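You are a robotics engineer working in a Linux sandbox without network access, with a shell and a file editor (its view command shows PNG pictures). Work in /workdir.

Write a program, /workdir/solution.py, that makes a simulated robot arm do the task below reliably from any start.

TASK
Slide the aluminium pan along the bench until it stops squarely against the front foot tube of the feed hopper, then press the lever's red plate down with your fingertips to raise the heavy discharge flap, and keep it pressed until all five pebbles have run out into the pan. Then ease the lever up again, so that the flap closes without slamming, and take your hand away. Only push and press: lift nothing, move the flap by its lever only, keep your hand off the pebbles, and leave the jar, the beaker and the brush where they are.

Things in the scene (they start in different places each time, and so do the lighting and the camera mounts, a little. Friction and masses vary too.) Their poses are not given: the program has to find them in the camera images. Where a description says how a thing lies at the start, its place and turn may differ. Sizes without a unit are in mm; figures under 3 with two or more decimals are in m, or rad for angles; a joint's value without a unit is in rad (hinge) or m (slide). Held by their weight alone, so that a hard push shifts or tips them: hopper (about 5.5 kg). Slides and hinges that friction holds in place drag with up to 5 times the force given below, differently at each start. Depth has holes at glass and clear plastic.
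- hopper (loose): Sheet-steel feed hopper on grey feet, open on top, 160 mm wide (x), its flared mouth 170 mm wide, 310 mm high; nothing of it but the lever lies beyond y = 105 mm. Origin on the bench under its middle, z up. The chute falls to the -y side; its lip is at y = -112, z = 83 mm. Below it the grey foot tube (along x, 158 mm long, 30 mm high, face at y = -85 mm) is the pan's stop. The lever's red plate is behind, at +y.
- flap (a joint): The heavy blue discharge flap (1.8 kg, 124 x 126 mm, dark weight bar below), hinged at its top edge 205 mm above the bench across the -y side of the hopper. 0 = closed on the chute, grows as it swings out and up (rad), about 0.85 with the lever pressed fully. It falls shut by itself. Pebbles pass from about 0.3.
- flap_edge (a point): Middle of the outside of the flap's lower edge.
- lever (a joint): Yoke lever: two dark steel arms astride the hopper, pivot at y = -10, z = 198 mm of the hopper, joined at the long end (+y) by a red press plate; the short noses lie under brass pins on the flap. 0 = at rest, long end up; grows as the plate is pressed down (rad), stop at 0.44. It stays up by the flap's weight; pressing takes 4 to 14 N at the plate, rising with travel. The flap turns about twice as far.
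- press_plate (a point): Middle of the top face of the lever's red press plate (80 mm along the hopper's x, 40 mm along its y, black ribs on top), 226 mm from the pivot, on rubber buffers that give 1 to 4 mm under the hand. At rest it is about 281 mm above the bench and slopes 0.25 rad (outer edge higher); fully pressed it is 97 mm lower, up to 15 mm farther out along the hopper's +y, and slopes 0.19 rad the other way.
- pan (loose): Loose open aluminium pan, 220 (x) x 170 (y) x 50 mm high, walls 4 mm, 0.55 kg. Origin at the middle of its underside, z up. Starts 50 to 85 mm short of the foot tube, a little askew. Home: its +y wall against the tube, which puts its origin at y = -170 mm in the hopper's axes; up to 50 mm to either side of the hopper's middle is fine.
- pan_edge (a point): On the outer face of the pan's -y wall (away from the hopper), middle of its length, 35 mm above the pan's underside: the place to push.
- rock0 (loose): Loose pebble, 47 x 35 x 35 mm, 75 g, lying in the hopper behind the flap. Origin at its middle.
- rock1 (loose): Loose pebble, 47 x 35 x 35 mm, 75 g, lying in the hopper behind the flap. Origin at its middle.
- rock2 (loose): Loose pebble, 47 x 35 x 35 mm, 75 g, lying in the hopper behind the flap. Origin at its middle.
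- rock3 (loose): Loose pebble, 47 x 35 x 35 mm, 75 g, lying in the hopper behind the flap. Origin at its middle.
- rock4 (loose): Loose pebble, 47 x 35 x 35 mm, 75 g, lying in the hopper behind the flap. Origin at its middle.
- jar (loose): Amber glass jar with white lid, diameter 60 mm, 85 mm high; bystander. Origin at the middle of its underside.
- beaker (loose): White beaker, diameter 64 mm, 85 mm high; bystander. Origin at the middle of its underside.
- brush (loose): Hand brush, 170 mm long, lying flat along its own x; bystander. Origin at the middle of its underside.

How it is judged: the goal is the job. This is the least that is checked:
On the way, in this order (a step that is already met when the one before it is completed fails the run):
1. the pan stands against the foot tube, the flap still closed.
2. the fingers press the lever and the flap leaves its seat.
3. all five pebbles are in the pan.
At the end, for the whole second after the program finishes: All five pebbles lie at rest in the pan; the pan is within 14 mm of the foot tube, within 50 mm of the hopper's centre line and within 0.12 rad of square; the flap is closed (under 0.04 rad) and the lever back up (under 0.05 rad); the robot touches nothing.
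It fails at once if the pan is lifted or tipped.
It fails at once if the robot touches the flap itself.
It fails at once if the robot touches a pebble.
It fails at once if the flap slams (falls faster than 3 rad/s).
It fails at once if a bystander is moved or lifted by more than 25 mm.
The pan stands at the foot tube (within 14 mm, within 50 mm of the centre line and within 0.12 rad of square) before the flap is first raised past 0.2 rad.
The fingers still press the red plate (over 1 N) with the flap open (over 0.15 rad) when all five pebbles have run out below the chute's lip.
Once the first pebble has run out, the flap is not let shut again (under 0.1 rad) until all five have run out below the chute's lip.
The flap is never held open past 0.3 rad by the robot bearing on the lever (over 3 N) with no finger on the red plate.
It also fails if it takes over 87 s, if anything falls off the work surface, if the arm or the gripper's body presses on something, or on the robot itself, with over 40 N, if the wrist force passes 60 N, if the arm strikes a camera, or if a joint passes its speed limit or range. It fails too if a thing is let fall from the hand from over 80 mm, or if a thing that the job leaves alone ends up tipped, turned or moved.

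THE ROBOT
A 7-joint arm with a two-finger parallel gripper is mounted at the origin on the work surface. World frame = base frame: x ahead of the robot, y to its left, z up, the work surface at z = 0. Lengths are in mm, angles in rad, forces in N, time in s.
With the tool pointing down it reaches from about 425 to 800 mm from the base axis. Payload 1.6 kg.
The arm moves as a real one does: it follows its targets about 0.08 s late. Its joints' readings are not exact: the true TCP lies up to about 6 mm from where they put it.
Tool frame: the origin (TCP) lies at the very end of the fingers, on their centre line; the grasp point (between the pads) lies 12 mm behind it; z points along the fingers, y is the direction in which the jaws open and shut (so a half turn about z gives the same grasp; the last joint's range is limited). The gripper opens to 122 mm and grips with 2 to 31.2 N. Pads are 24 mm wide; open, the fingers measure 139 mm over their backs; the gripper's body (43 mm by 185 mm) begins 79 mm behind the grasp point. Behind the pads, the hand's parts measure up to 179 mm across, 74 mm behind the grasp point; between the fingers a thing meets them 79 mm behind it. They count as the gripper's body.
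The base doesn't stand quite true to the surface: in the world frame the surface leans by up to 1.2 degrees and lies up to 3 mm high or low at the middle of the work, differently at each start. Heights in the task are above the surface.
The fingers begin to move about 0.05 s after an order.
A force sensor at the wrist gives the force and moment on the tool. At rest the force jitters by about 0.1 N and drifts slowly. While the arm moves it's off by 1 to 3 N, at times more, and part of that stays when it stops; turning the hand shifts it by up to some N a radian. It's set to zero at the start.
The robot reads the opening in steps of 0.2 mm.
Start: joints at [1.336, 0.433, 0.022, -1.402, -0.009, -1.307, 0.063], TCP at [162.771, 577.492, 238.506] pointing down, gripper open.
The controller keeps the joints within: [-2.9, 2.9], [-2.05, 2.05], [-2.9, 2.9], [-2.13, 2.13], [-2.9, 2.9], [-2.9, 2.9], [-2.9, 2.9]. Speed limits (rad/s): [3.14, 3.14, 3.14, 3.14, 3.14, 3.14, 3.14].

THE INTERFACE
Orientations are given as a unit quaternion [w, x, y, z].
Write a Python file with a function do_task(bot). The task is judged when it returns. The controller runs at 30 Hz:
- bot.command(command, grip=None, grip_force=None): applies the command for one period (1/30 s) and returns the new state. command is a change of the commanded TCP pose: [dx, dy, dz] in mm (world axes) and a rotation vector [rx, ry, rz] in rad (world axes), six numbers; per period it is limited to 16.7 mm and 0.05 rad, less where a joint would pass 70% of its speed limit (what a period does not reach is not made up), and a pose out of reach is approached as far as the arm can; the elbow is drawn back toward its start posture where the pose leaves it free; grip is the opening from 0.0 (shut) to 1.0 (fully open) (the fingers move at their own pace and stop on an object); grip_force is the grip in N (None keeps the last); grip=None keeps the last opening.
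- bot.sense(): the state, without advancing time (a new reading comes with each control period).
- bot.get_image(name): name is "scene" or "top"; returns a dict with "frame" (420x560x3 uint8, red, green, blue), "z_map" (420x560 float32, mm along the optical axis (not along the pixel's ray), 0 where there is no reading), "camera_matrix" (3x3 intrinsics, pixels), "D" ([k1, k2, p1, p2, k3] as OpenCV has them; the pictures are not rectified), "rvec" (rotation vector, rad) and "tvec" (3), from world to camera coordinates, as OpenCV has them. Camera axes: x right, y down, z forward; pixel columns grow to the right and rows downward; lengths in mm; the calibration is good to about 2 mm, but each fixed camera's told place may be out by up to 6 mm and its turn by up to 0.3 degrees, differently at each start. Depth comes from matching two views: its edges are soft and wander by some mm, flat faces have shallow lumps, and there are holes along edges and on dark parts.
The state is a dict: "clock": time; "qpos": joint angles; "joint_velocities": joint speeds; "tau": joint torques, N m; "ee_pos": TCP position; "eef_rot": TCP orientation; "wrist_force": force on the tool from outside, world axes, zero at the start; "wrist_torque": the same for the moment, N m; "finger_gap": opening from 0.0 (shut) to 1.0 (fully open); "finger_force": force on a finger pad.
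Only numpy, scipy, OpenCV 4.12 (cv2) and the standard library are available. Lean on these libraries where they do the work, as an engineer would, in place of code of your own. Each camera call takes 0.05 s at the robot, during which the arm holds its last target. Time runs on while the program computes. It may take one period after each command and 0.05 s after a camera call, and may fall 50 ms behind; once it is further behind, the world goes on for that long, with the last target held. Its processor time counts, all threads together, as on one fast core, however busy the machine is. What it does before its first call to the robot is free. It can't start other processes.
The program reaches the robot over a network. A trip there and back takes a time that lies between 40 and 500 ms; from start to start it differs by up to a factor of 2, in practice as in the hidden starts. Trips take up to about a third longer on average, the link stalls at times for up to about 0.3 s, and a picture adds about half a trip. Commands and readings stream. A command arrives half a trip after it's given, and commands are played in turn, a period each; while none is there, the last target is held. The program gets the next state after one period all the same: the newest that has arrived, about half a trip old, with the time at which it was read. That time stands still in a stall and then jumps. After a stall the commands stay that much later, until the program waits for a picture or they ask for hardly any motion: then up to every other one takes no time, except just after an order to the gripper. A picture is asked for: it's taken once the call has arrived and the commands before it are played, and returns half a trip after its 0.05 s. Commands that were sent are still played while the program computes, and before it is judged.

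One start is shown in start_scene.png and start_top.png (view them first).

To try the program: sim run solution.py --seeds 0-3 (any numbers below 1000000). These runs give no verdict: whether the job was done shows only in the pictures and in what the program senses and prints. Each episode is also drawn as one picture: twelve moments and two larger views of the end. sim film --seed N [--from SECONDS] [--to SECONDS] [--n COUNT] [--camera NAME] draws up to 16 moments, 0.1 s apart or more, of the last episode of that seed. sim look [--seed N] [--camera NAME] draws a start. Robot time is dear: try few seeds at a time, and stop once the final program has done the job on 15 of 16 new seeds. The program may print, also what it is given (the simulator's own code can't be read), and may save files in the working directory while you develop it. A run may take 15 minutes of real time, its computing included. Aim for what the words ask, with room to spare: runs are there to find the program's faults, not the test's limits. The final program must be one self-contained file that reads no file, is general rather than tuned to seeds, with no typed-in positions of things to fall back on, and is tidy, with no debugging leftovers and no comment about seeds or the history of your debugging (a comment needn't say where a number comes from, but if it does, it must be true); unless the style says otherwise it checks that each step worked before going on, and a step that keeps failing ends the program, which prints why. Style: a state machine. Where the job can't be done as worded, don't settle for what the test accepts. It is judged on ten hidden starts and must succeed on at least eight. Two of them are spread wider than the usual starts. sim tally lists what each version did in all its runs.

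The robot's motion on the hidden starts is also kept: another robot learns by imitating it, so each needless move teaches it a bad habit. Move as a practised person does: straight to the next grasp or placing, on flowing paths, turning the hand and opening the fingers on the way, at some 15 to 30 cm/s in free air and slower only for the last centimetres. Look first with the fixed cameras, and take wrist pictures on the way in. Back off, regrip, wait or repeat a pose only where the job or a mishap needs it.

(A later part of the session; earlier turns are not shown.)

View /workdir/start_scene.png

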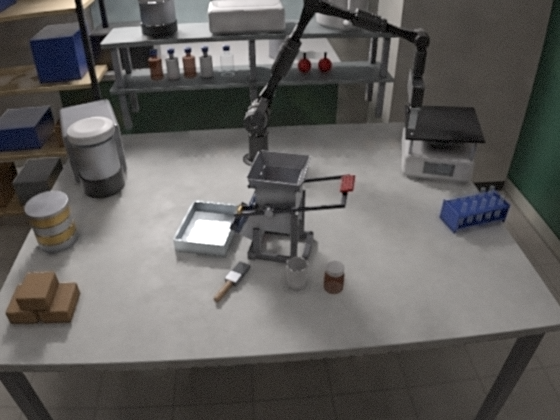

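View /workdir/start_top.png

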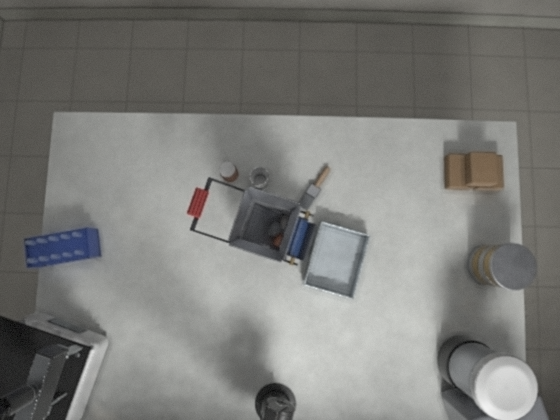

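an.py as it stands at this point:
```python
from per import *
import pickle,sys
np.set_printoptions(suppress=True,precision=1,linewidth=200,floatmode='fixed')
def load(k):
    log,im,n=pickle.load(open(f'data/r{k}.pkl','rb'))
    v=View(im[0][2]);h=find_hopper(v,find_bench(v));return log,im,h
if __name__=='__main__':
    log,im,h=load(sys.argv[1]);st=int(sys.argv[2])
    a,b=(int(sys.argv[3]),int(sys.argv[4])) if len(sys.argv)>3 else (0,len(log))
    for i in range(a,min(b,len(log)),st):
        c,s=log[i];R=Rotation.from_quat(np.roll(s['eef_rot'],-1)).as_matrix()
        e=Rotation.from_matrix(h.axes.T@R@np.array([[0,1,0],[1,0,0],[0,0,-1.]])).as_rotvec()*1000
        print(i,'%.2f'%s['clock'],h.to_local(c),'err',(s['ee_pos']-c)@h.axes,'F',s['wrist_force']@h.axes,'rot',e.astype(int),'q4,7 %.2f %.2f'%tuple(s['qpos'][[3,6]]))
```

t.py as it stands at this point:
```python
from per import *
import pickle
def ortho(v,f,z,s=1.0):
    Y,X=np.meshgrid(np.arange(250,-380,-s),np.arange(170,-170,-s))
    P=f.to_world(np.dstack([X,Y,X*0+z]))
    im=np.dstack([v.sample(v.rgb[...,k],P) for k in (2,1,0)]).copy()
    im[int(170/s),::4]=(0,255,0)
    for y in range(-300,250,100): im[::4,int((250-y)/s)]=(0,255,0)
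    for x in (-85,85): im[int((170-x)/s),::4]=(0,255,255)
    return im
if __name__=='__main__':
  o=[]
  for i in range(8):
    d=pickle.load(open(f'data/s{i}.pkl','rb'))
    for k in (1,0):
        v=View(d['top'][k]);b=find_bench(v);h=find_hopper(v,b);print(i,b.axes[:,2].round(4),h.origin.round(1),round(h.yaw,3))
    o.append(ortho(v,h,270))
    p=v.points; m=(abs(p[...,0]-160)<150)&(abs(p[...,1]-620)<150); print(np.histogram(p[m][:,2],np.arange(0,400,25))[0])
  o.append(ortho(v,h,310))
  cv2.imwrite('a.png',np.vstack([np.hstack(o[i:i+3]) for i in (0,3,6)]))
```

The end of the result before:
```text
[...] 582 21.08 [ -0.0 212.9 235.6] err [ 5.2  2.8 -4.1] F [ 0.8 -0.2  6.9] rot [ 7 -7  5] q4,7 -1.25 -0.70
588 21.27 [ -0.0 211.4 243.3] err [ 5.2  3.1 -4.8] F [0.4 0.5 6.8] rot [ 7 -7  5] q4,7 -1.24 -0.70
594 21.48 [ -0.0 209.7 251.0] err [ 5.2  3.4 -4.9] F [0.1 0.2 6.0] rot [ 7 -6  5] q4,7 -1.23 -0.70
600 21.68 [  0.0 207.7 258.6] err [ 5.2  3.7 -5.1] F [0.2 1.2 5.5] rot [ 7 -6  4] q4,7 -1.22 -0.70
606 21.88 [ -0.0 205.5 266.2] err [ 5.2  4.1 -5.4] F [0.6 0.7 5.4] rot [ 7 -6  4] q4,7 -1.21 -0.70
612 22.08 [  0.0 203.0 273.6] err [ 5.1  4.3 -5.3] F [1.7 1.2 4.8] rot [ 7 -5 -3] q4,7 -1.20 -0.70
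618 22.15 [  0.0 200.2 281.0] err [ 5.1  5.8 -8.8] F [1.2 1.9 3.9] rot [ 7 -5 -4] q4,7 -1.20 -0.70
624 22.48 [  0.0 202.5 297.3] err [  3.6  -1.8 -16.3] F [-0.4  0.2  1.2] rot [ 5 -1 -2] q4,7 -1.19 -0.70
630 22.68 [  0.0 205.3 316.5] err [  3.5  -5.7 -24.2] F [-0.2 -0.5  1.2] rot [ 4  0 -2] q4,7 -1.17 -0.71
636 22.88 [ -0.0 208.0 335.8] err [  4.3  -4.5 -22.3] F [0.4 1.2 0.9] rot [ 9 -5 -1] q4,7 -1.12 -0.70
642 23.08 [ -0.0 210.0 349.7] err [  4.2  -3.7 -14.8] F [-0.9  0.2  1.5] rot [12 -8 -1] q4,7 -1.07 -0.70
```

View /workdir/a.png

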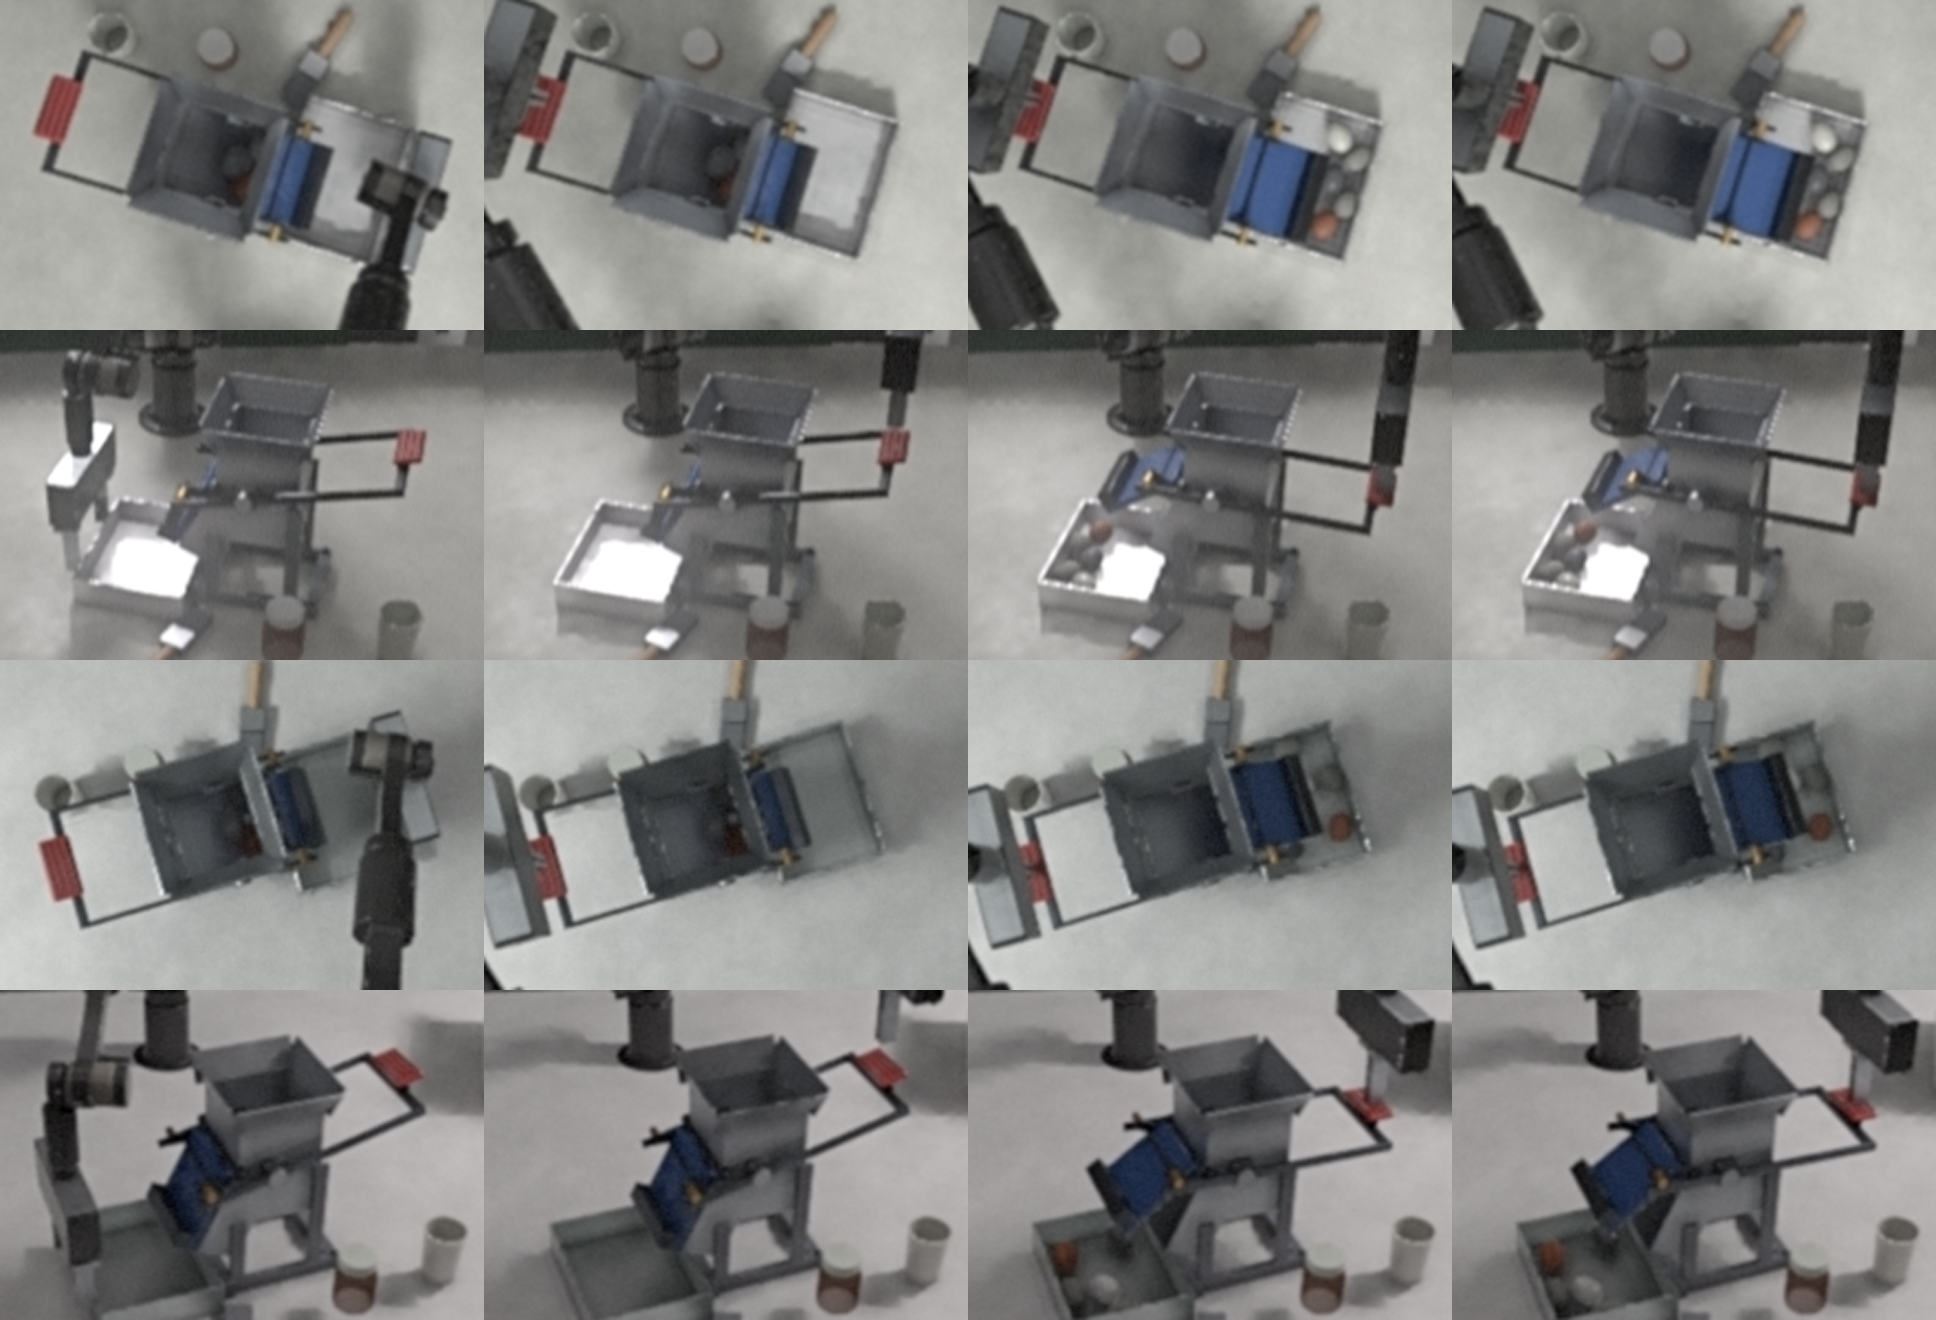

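```bash
cd /workdir; python3 an.py 2726 1 282 300;  python3 an.py 26131 3 170 340; python3 an.py 26131 6 440 560; cat > t4.py <<'E'
from an import *
from t import ortho
rows=[]
for k in sys.argv[1:]:
    log,im,h=load(k);r=[]
    for n,i,c in im:
        if n=='top':
            v=View(c);print(i,find_pan(v,h)*[1,1,1000]);r.append(ortho(v,h.child(50,0,0),40)[:,200:])
    rows.append(np.hstack([r[j] for j in (0,1,2,-1)]))
cv2.imwrite('a.png',np.vstack(rows))
E
sed -i '/print(side_scores/d' per.py; python3 t4.py 2726 26131
```

View /workdir/a.png

```text
282 9.80 [  14.4 -257.5   25.0] err [  4.9 -10.4   7.1] F [  1.7 -11.6  -1.1] rot [-1 -9  2] q4,7 -1.99 -1.68
283 9.82 [  14.4 -257.5   25.0] err [  4.9 -10.4   7.1] F [  1.8 -11.7  -1.1] rot [-1 -9  2] q4,7 -1.99 -1.68
284 10.10 [  14.4 -258.1   25.2] err [ 4.9 -9.8  7.0] F [  1.7 -11.7  -1.0] rot [-1 -9  2] q4,7 -1.99 -1.68
285 10.13 [  14.4 -258.8   25.4] err [ 4.9 -9.1  6.8] F [  1.8 -11.7  -1.1] rot [-1 -9  2] q4,7 -1.99 -1.68
286 10.17 [  14.4 -260.4   25.9] err [ 4.8 -7.6  6.2] F [  0.7 -11.4  -1.1] rot [-1 -8  2] q4,7 -1.99 -1.68
287 10.20 [  14.4 -262.5   26.7] err [ 3.4 -5.5  5.2] F [ -1.8 -11.0  -1.0] rot [-1 -5  2] q4,7 -1.99 -1.68
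288 10.23 [  14.4 -265.2   27.9] err [ 1.0 -2.8  3.5] F [ -3.7 -11.1  -1.2] rot [0 0 2] q4,7 -1.99 -1.68
289 10.27 [  14.4 -268.3   29.7] err [-1.5  0.3  1.6] F [ -4.4 -10.8  -1.2] rot [0 8 2] q4,7 -1.99 -1.68
290 10.29 [  14.4 -271.7   32.3] err [-2.8  3.7 -0.9] F [-3.6 -9.0 -2.0] rot [ 2 11  2] q4,7 -1.99 -1.68
291 10.33 [  14.4 -275.3   35.7] err [-3.3  7.2 -3.7] F [-2.6 -5.7 -2.6] rot [ 5 12  2] q4,7 -1.99 -1.69
292 10.37 [  14.4 -278.8   40.0] err [-2.8 10.7 -6.9] F [-0.8 -4.3 -2.7] rot [ 8 10  0] q4,7 -1.99 -1.69
293 10.40 [  14.4 -282.1   45.3] err [ -2.6  14.1 -10.7] F [-1.4 -3.5 -2.1] rot [11 10  2] q4,7 -1.99 -1.69
294 10.43 [  14.3 -285.0   51.5] err [ -2.4  16.8 -14.6] F [-0.1 -0.2 -1.3] rot [15 10  1] q4,7 -1.99 -1.69
295 10.46 [  14.3 -287.5   58.6] err [ -2.5  19.2 -18.8] F [-0.1 -0.1 -1.8] rot [20 11  0] q4,7 -1.99 -1.70
296 10.50 [  14.2 -289.4   66.6] err [ -1.9  19.6 -20.4] F [0.5 0.2 1.1] rot [24 10 -9] q4,7 -1.98 -1.69
297 10.53 [  14.1 -290.9   75.3] err [ -0.9  19.2 -24.6] F [ 0.4 -0.4  1.4] rot [ 23   8 -12] q4,7 -1.98 -1.69
298 10.56 [  13.9 -291.8   84.5] err [  0.5  18.1 -27.1] F [1.0 0.5 0.5] rot [23  5 -8] q4,7 -1.97 -1.70
299 10.60 [  13.8 -292.3   93.8] err [  2.3  15.6 -26.9] F [ 1.9 -0.5 -0.0] rot [23  0 -8] q4,7 -1.96 -1.70
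170 5.92 [  -4.0 -366.0   25.0] err [ 5.5 -2.2  4.9] F [ 0.1  1.1 -0.4] rot [ 5 -7 -6] q4,7 -1.19 -2.13
173 6.02 [  -4.0 -366.0   25.0] err [ 6.0 -1.1  4.2] F [ 0.3  1.0 -0.0] rot [ 5 -6 -4] q4,7 -1.19 -2.13
176 6.11 [  -4.0 -366.0   25.0] err [ 6.2 -0.6  3.8] F [0.3 0.9 0.0] rot [ 6 -6 -3] q4,7 -1.19 -2.13
179 6.21 [  -4.0 -366.0   25.0] err [6.6 0.1 3.6] F [0.2 0.8 0.1] rot [ 6 -6 -2] q4,7 -1.19 -2.13
182 6.44 [  -4.0 -363.0   25.0] err [ 7.2 -2.0  3.3] F [ 0.3  0.8 -0.1] rot [ 7 -6 -1] q4,7 -1.19 -2.12
185 6.54 [  -4.0 -358.5   25.0] err [ 6.9 -6.5  1.7] F [0.4 0.9 0.3] rot [ 5 -7 -4] q4,7 -1.20 -2.12
188 6.64 [  -4.0 -354.0   25.0] err [ 4.8 -7.2 -2.1] F [-0.2  0.1  0.1] rot [ 9 -2 -6] q4,7 -1.21 -2.12
191 6.74 [  -4.0 -349.5   25.0] err [ 3.8 -6.1 -4.2] F [0.1 0.0 0.0] rot [12  2 -5] q4,7 -1.22 -2.11
194 6.84 [  -4.0 -345.0   25.0] err [ 4.6 -6.4 -2.0] F [ 0.5  1.1 -1.1] rot [10  0 -5] q4,7 -1.23 -2.11
197 6.95 [  -4.0 -340.5   25.0] err [ 5.4 -6.0  0.6] F [-0.4  1.0  0.2] rot [ 8 -3 -4] q4,7 -1.24 -2.10
200 7.04 [  -4.0 -336.0   25.0] err [ 5.9 -6.1  2.0] F [ 0.8  0.8 -0.2] rot [ 7 -4 -3] q4,7 -1.25 -2.10
203 7.14 [  -4.0 -331.5   25.0] err [ 6.2 -7.6  2.6] F [ 0.6  0.0 -0.8] rot [ 4 -7 -2] q4,7 -1.26 -2.09
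206 7.25 [  -4.0 -327.0   25.0] err [ 6.2 -6.4  2.9] F [ 0.3 -0.5 -1.1] rot [ 6 -6 -1] q4,7 -1.27 -2.09
209 7.35 [  -4.0 -322.5   25.0] err [ 6.3 -6.3  3.3] F [-0.6 -0.4 -0.6] rot [ 6 -7 -1] q4,7 -1.27 -2.08
212 7.44 [  -4.0 -318.0   25.0] err [ 6.4 -6.4  3.4] F [ 0.3 -0.0 -0.3] rot [ 6 -7 -1] q4,7 -1.28 -2.08
215 7.54 [  -4.0 -313.5   25.0] err [ 6.6 -6.0  3.5] F [-0.3 -0.2 -0.6] rot [ 7 -7 -1] q4,7 -1.29 -2.07
218 7.64 [  -4.0 -309.0   25.0] err [ 6.7 -5.7  3.5] F [-0.2 -0.3 -0.8] rot [ 7 -7 -1] q4,7 -1.30 -2.07
221 7.74 [  -4.0 -304.5   25.0] err [ 6.8 -5.6  3.5] F [ 0.0 -0.7  0.2] rot [ 7 -7 -2] q4,7 -1.31 -2.06
224 7.85 [  -4.0 -300.0   25.0] err [ 6.5 -5.7  3.6] F [ 0.0  0.3 -1.0] rot [ 7 -6 -3] q4,7 -1.32 -2.05
227 7.94 [  -4.0 -295.5   25.0] err [ 6.3 -6.4  3.6] F [ 0.6 -0.7 -0.2] rot [ 6 -6 -3] q4,7 -1.33 -2.05
230 8.04 [  -4.0 -291.0   25.0] err [ 6.2 -6.4  3.6] F [-0.0  0.0 -1.3] rot [ 6 -6 -3] q4,7 -1.33 -2.04
233 8.14 [  -4.0 -286.5   25.0] err [ 6.1 -6.5  3.6] F [ 0.5 -0.3 -0.5] rot [ 6 -6 -4] q4,7 -1.34 -2.04
236 8.24 [  -4.0 -282.0   25.0] err [ 6.1 -6.4  3.5] F [ 0.2  0.1 -1.3] rot [ 6 -6 -4] q4,7 -1.35 -2.03
239 8.34 [  -4.0 -280.5   25.0] err [ 6.1 -3.4  3.6] F [ 0.1 -0.7 -1.1] rot [ 6 -6 -4] q4,7 -1.36 -2.03
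242 8.44 [  -4.0 -279.0   25.0] err [ 6.5 -1.8  3.7] F [ 0.2  0.1 -1.0] rot [ 7 -6 -2] q4,7 -1.36 -2.02
245 8.54 [  -4.0 -277.5   25.0] err [ 6.3 -2.7  3.7] F [ 0.4 -0.2 -1.0] rot [ 6 -7 -4] q4,7 -1.37 -2.02
248 8.64 [  -4.0 -276.0   25.0] err [ 6.1 -2.9  3.7] F [ 0.2 -0.2 -0.5] rot [ 6 -6 -5] q4,7 -1.37 -2.02
251 8.75 [  -4.0 -274.5   25.0] err [ 6.0 -2.9  3.7] F [ 0.6 -0.5 -0.5] rot [ 6 -6 -5] q4,7 -1.37 -2.02
254 8.85 [  -4.0 -273.0   25.0] err [ 5.9 -2.9  3.7] F [ 0.4 -0.7 -0.4] rot [ 6 -6 -5] q4,7 -1.37 -2.02
257 8.94 [  -4.0 -271.5   25.0] err [ 5.9 -3.0  3.7] F [ 0.0 -0.3 -0.7] rot [ 6 -6 -5] q4,7 -1.38 -2.01
260 9.05 [  -4.0 -270.0   25.0] err [ 6.0 -3.5  3.7] F [ 0.9 -1.0 -0.8] rot [ 4 -6 -4] q4,7 -1.38 -2.01
263 9.15 [  -4.0 -268.5   25.0] err [ 5.9 -5.0  3.8] F [ 1.5 -1.3 -1.0] rot [ 0 -6 -4] q4,7 -1.38 -2.01
266 9.24 [  -4.0 -267.0   25.0] err [ 5.8 -6.4  3.9] F [ 2.2 -3.0 -1.6] rot [-1 -6 -4] q4,7 -1.38 -2.01
269 9.35 [  -4.0 -265.5   25.0] err [ 4.3 -8.0  4.0] F [ 1.7 -3.2 -1.8] rot [-1 -5 -5] q4,7 -1.39 -2.01
272 9.44 [  -4.0 -264.0   25.0] err [ 3.4 -9.5  4.1] F [ 2.0 -4.3 -2.2] rot [-3 -4 -5] q4,7 -1.39 -2.01
275 9.54 [  -4.0 -262.5   25.0] err [  3.3 -10.9   4.5] F [ 2.8 -5.9 -2.1] rot [-5 -5 -5] q4,7 -1.39 -2.01
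278 9.64 [  -4.0 -261.0   25.0] err [  3.2 -12.3   4.9] F [ 2.9 -7.2 -2.2] rot [-6 -6 -5] q4,7 -1.39 -2.00
281 9.75 [  -4.0 -259.5   25.0] err [  3.2 -13.7   5.3] F [ 3.2 -8.1 -1.8] rot [-8 -7 -4] q4,7 -1.39 -2.00
284 9.84 [  -4.0 -258.0   25.0] err [  3.2 -15.2   5.6] F [ 3.3 -9.3 -1.6] rot [-10  -8  -4] q4,7 -1.40 -2.00
287 9.94 [  -4.0 -258.0   25.0] err [  3.1 -14.5   5.9] F [ 2.7 -9.4 -2.7] rot [-11  -8  -1] q4,7 -1.40 -2.01
290 10.05 [  -4.0 -258.0   25.0] err [  2.9 -13.6   5.8] F [ 2.5 -8.8 -1.9] rot [-10  -8   0] q4,7 -1.40 -2.01
293 10.14 [  -4.0 -258.0   25.0] err [  2.9 -13.6   5.7] F [ 2.5 -9.0 -2.0] rot [-10  -8   0] q4,7 -1.40 -2.01
296 10.24 [  -4.0 -258.0   25.0] err [  2.9 -13.6   5.7] F [ 2.5 -8.9 -2.0] rot [-10  -8   0] q4,7 -1.40 -2.01
299 10.35 [  -4.0 -258.0   25.0] err [  2.9 -13.6   5.7] F [ 2.5 -9.0 -2.0] rot [-10  -8   0] q4,7 -1.40 -2.01
302 10.69 [  -4.0 -260.8   25.9] err [  2.9 -10.8   4.8] F [ 2.5 -8.9 -2.1] rot [-10  -8   0] q4,7 -1.40 -2.01
305 10.79 [  -4.0 -268.7   29.8] err [-0.8 -2.4  0.2] F [-3.3 -7.1 -2.2] rot [-8  2  9] q4,7 -1.40 -2.01
308 10.89 [  -4.0 -279.1   40.1] err [-3.9  7.6 -9.4] F [-2.3 -3.4 -3.9] rot [1 9 0] q4,7 -1.40 -2.01
311 10.99 [  -3.9 -287.6   58.8] err [  1.5  16.0 -20.4] F [-0.5 -1.2  0.1] rot [13  5 -1] q4,7 -1.37 -2.01
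314 11.09 [  -3.8 -291.9   84.7] err [  6.8  19.1 -32.9] F [-0.8 -0.3 -0.4] rot [24  0 -8] q4,7 -1.34 -2.01
317 11.20 [  -3.7 -292.1  112.5] err [  8.1  14.3 -34.8] F [0.2 1.4 0.5] rot [24 -1 -5] q4,7 -1.31 -2.02
320 11.30 [  -3.5 -289.9  140.2] err [  7.1   7.5 -34.2] F [-0.4  1.6  0.5] rot [22 -3 -8] q4,7 -1.27 -2.02
323 11.39 [  -3.3 -286.1  167.6] err [  7.2   5.1 -35.9] F [ 0.6 -0.5 -1.6] rot [22 -3 -6] q4,7 -1.24 -2.02
326 11.49 [  -3.0 -281.0  194.9] err [  7.5   4.0 -35.6] F [ 0.4  0.4 -1.0] rot [24 -4 -5] q4,7 -1.21 -2.02
329 11.59 [  -2.6 -274.6  222.0] err [  6.8   0.9 -35.2] F [-1.2  1.6 -0.4] rot [23 -4 -6] q4,7 -1.18 -2.01
332 11.70 [  -2.3 -266.6  248.5] err [  5.8  -2.4 -32.3] F [-0.5  0.5 -1.8] rot [23 -4 -8] q4,7 -1.14 -2.00
335 11.80 [  -1.9 -256.7  274.5] err [  6.1  -4.3 -31.5] F [1.4 1.5 0.2] rot [23 -4 -6] q4,7 -1.10 -1.99
338 11.90 [  -1.5 -244.5  299.4] err [  6.0  -7.3 -30.3] F [0.2 1.4 2.1] rot [23 -4 -6] q4,7 -1.06 -1.98
440 15.53 [ -0.0 200.2 287.6] err [ 6.4 -0.5  9.3] F [0.3 1.0 0.1] rot [ 7 -7 -4] q4,7 -1.23 -1.26
446 15.74 [ -0.0 200.7 279.8] err [ 6.2 -1.1  9.9] F [ 0.5  1.2 -0.3] rot [ 6 -6 -4] q4,7 -1.24 -1.26
452 15.94 [  0.0 203.4 272.4] err [ 6.2 -3.1  9.6] F [0.9 0.2 0.1] rot [ 6 -6 -3] q4,7 -1.26 -1.26
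458 16.14 [  0.0 205.9 264.9] err [ 6.2 -3.1 11.1] F [-1.0  0.0  3.8] rot [ 6 -7  2] q4,7 -1.27 -1.27
464 16.34 [ -0.0 208.1 257.3] err [ 6.2 -3.5 13.1] F [-2.0  0.0  6.8] rot [ 6 -9  0] q4,7 -1.28 -1.26
470 16.54 [ -0.0 210.0 249.7] err [ 6.1 -3.1 13.3] F [-2.4 -0.2  7.0] rot [ 6 -9  1] q4,7 -1.29 -1.26
476 16.74 [ -0.0 211.7 242.0] err [ 6.1 -2.7 13.6] F [-2.0  0.5  7.8] rot [ 6 -9  1] q4,7 -1.31 -1.26
482 16.94 [ -0.0 213.1 234.3] err [ 6.0 -2.2 13.8] F [-2.1 -0.1  8.7] rot [ 6 -9  1] q4,7 -1.32 -1.26
488 17.15 [  0.0 214.2 226.5] err [ 6.1 -1.9 14.6] F [-2.4  0.4  9.8] rot [  7 -10   2] q4,7 -1.33 -1.26
494 17.35 [  0.0 215.1 218.6] err [ 6.4 -1.3 14.8] F [-2.7 -0.2  9.3] rot [  7 -11   2] q4,7 -1.34 -1.26
500 17.54 [ -0.0 215.6 210.8] err [ 6.8 -0.8 15.5] F [-2.0  0.8 10.6] rot [  8 -12   2] q4,7 -1.35 -1.25
506 17.74 [ -0.0 215.9 202.9] err [ 6.7 -0.2 16.0] F [-2.6  1.6 11.6] rot [  8 -13   2] q4,7 -1.37 -1.25
512 18.23 [ -0.0 216.0 201.6] err [6.8 0.5 9.5] F [-2.8  0.8 11.7] rot [  8 -13  -8] q4,7 -1.38 -1.24
518 18.43 [ -0.0 216.0 201.6] err [6.8 0.4 9.6] F [-2.6  0.8 11.4] rot [  8 -13  -8] q4,7 -1.38 -1.24
524 18.62 [ -0.0 216.0 201.6] err [6.8 0.4 9.6] F [-2.5  0.8 11.4] rot [  8 -13  -9] q4,7 -1.38 -1.24
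530 19.08 [ -0.0 216.0 201.6] err [6.8 0.4 9.4] F [-2.2  0.9 12.0] rot [  8 -13  -9] q4,7 -1.38 -1.24
536 19.28 [ -0.0 216.0 201.6] err [6.8 0.4 9.4] F [-2.2  1.0 11.9] rot [  8 -13  -9] q4,7 -1.38 -1.25
542 19.48 [ -0.0 216.0 201.6] err [6.8 0.5 9.4] F [-2.0  1.0 11.8] rot [  8 -14  -9] q4,7 -1.38 -1.25
548 19.68 [ -0.0 216.0 201.6] err [6.8 0.4 9.4] F [-2.2  1.0 12.2] rot [  8 -14  -9] q4,7 -1.38 -1.25
554 20.12 [ -0.0 216.0 201.6] err [6.8 0.4 9.3] F [-2.0  1.1 12.3] rot [  8 -14  -9] q4,7 -1.38 -1.25
0 [  14.4 -224.0   59.7]
284 [  19.2 -163.8  -18.2]
407 [  28.0 -171.0   -0.1]
493 [  26.0 -173.0   -0.1]
514 [  25.2 -172.1  -17.0]
535 [  26.0 -173.0   -0.5]
644 [  26.1 -172.9   -1.5]
0 [  -4.0 -239.0    0.1]
300 [  -5.7 -152.1  -28.1]
423 [  10.0 -167.0   -0.4]
509 [   9.2 -169.7  -41.3]
530 [   9.1 -169.9  -20.7]
551 [   8.0 -169.0    0.4]
660 [   9.0 -169.1  -20.3]
```

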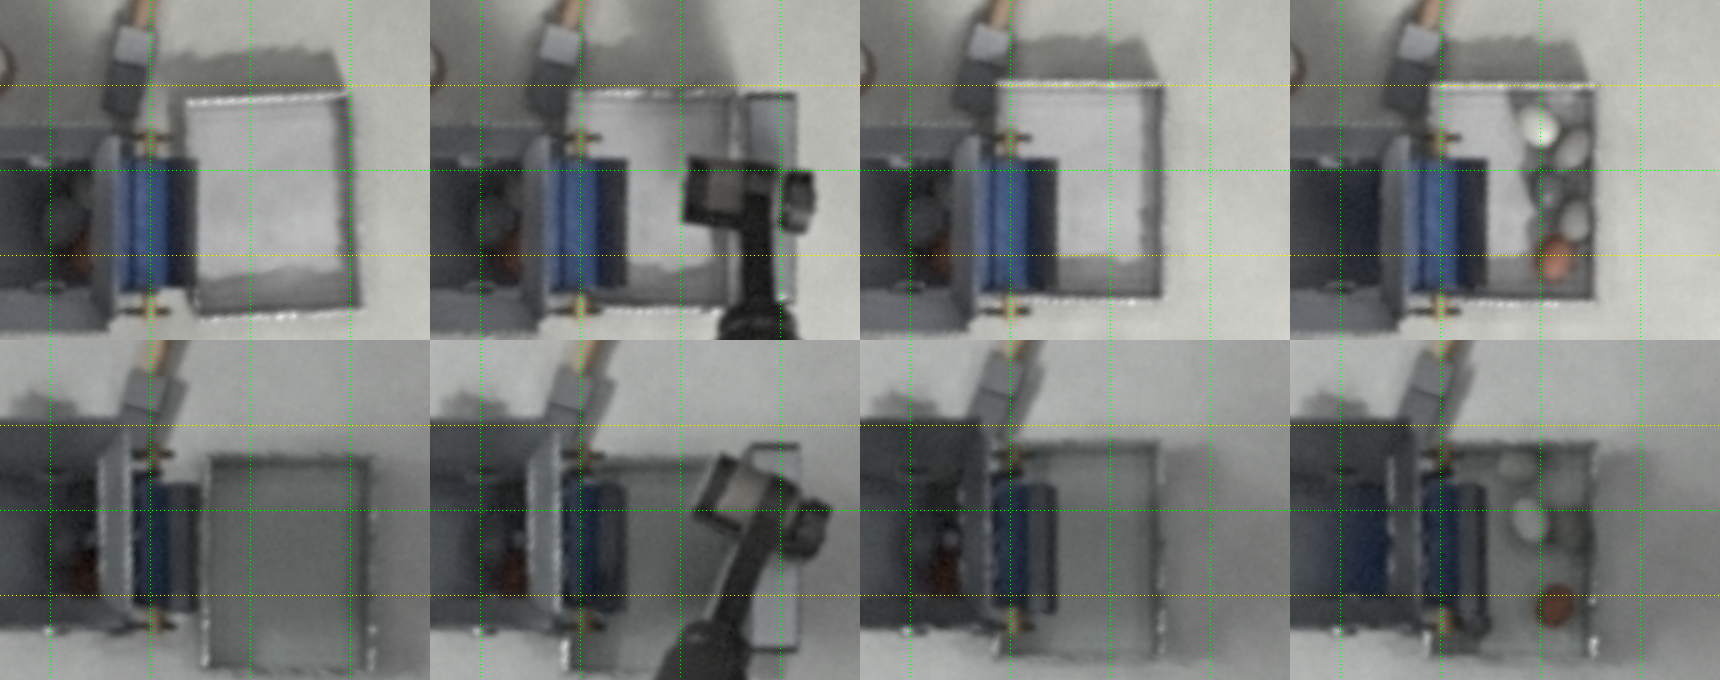

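```bash
cd /workdir; cat > t5.py <<'E'
from an import *
from t import ortho
Q=[];P=[];RR=[]
for k in (2726,26131):
    log,im,h=load(k)
    for c,s in log[::8]: Q.append(s['qpos']);P.append(s['ee_pos']);RR.append(Rotation.from_quat(np.roll(s['eef_rot'],-1)).as_matrix()[:,2])
Q=np.array(Q);P=np.array(P);RR=np.array(RR)
np.set_printoptions(precision=3)
print(Q.min(0),Q.max(0))
R=lambda a,q:Rotation.from_euler(a,q[:,None]).as_matrix()
R2=R('z',Q[:,0])@R('y',Q[:,1]);R3=R2@R('z',Q[:,2]);R4=R3@R('y',-Q[:,3])
A=np.stack([np.tile([0,0,1.],(len(Q),1)),R2[:,:,2],R3[:,:,0],R4[:,:,2],R4[:,:,0],RR],-1).reshape(-1,6)
x=np.linalg.lstsq(A,P.ravel(),rcond=None)[0];print(x,np.std(A@x-P.ravel()))
o=[]
for i in range(8):
    d=pickle.load(open(f'data/s{i}.pkl','rb'));v=View(d['top'][0]);h=find_hopper(v,find_bench(v))
    Y,X=np.meshgrid(np.arange(20,-200,-.5),np.arange(280,40,-.5));W=h.to_world(np.dstack([X,Y,X*0+18]))
    im=np.dstack([v.sample(v.rgb[...,k],W) for k in (2,1,0)]).copy()
    H=v.sample(np.nan_to_num(h.to_local(v.points)[...,2],nan=99),W);m=cv2.applyColorMap(np.clip(H*6+20,0,255).astype(np.uint8),cv2.COLORMAP_TURBO)
    for z in (im,m): cv2.rectangle(z,(210,340),(600,600),(0,255,0))
    o.append(np.vstack([im,m]))
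cv2.imwrite('a.png',cv2.resize(np.hstack(o),None,fx=.55,fy=.55,interpolation=3))
E
python3 t5.py
```

View /workdir/a.png

```text
[-0.333  0.111 -0.308 -1.992 -0.046 -1.774 -2.138] [ 1.340  0.861  0.170 -0.761  0.185 -0.695  0.064]
[-907.391  502.262   -1.016  410.187   27.424 -822.034] 14.062388433772691
```

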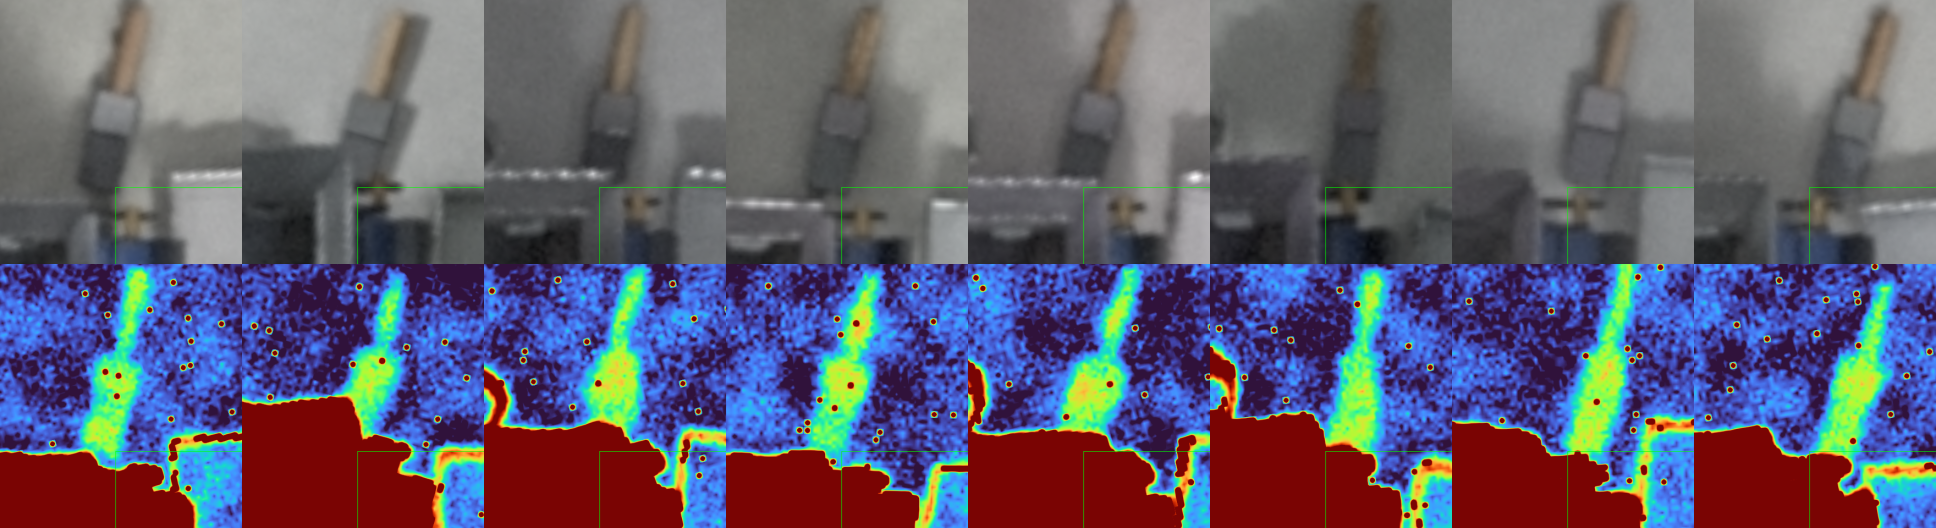

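```bash
cd /workdir; cat > t5.py <<'E'
from an import *
Q=[];P=[];RR=[]
for k in (2726,26131):
    log,im,h=load(k)
    for c,s in log[::4]: Q.append(s['qpos']);P.append(s['ee_pos']);RR.append(Rotation.from_quat(np.roll(s['eef_rot'],-1)).as_matrix()[:,2])
Q=np.array(Q);P=np.array(P);RR=np.array(RR)
R=lambda a,q:Rotation.from_euler(a,q[:,None]).as_matrix()
for sg in (1,-1):
  R2=R('z',Q[:,0])@R('y',Q[:,1]);R3=R2@R('z',sg*Q[:,2]);R4=R3@R('y',-Q[:,3])
  A=np.stack([np.tile([0,0,1.],(len(Q),1)),R2[:,:,2],R3[:,:,0],R3[:,:,1],R4[:,:,2],R4[:,:,0],RR],-1).reshape(-1,7)
  x=np.linalg.lstsq(A,P.ravel(),rcond=None)[0];print(x,np.std(A@x-P.ravel()))
rows=[]
for k in (2726,26131):
  log,im,h=load(k)
  for n in ('top','scene'):
    r=[]
    for nn,i,c in im:
        if nn!=n: continue
        v=View(c);uv=cv2.projectPoints(h.to_world([[0,-100,100.]]),v.rvec,v.tvec,v.K,v.D)[0].ravel().astype(int)
        H=h.to_local(v.points)[uv[1]-48:uv[1]+48,uv[0]-65:uv[0]+65,2]
        m=cv2.applyColorMap((np.sqrt(np.clip(np.nan_to_num(H)+3,0,230)/230)*255).astype(np.uint8),cv2.COLORMAP_TURBO);m[np.isnan(H)]=0
        r.append(cv2.resize(m,None,fx=3.5,fy=3.5,interpolation=0))
    rows.append(np.hstack([r[j] for j in (2,3,4,6)]))
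cv2.imwrite('a.png',np.vstack(rows))
o=[]
for k in (2726,26131):
  log,im,h=load(k);r=[]
  for j in (2,4):
    I=np.zeros((660,900,3),np.uint8)
    for y in range(-250,100,50): I[:,(y+300)*2]=60
    for z in range(0,330,50): I[640-2*z]=60
    for n,col in (('top',(0,255,0)),('scene',(0,100,255))):
        p=h.to_local(View([c for nn,i,c in im if nn==n][j]).points).reshape(-1,3);p=p[abs(p[:,0])<45]
        for x,y,z in p: cv2.circle(I,(int((y+300)*2),int(640-2*z)),1,col,-1)
    r.append(I)
  o.append(np.hstack(r))
cv2.imwrite('b.png',np.vstack(o))
E
python3 t5.py
```

View /workdir/a.png

View /workdir/b.png

```text
[204.3 519.6 -15.6 -33.4 411.1  21.7 316.6] 2.8413618422780633
[ 494.1  729.7 -119.0  -38.1  403.8   64.2  800.1] 47.25172913178182
```

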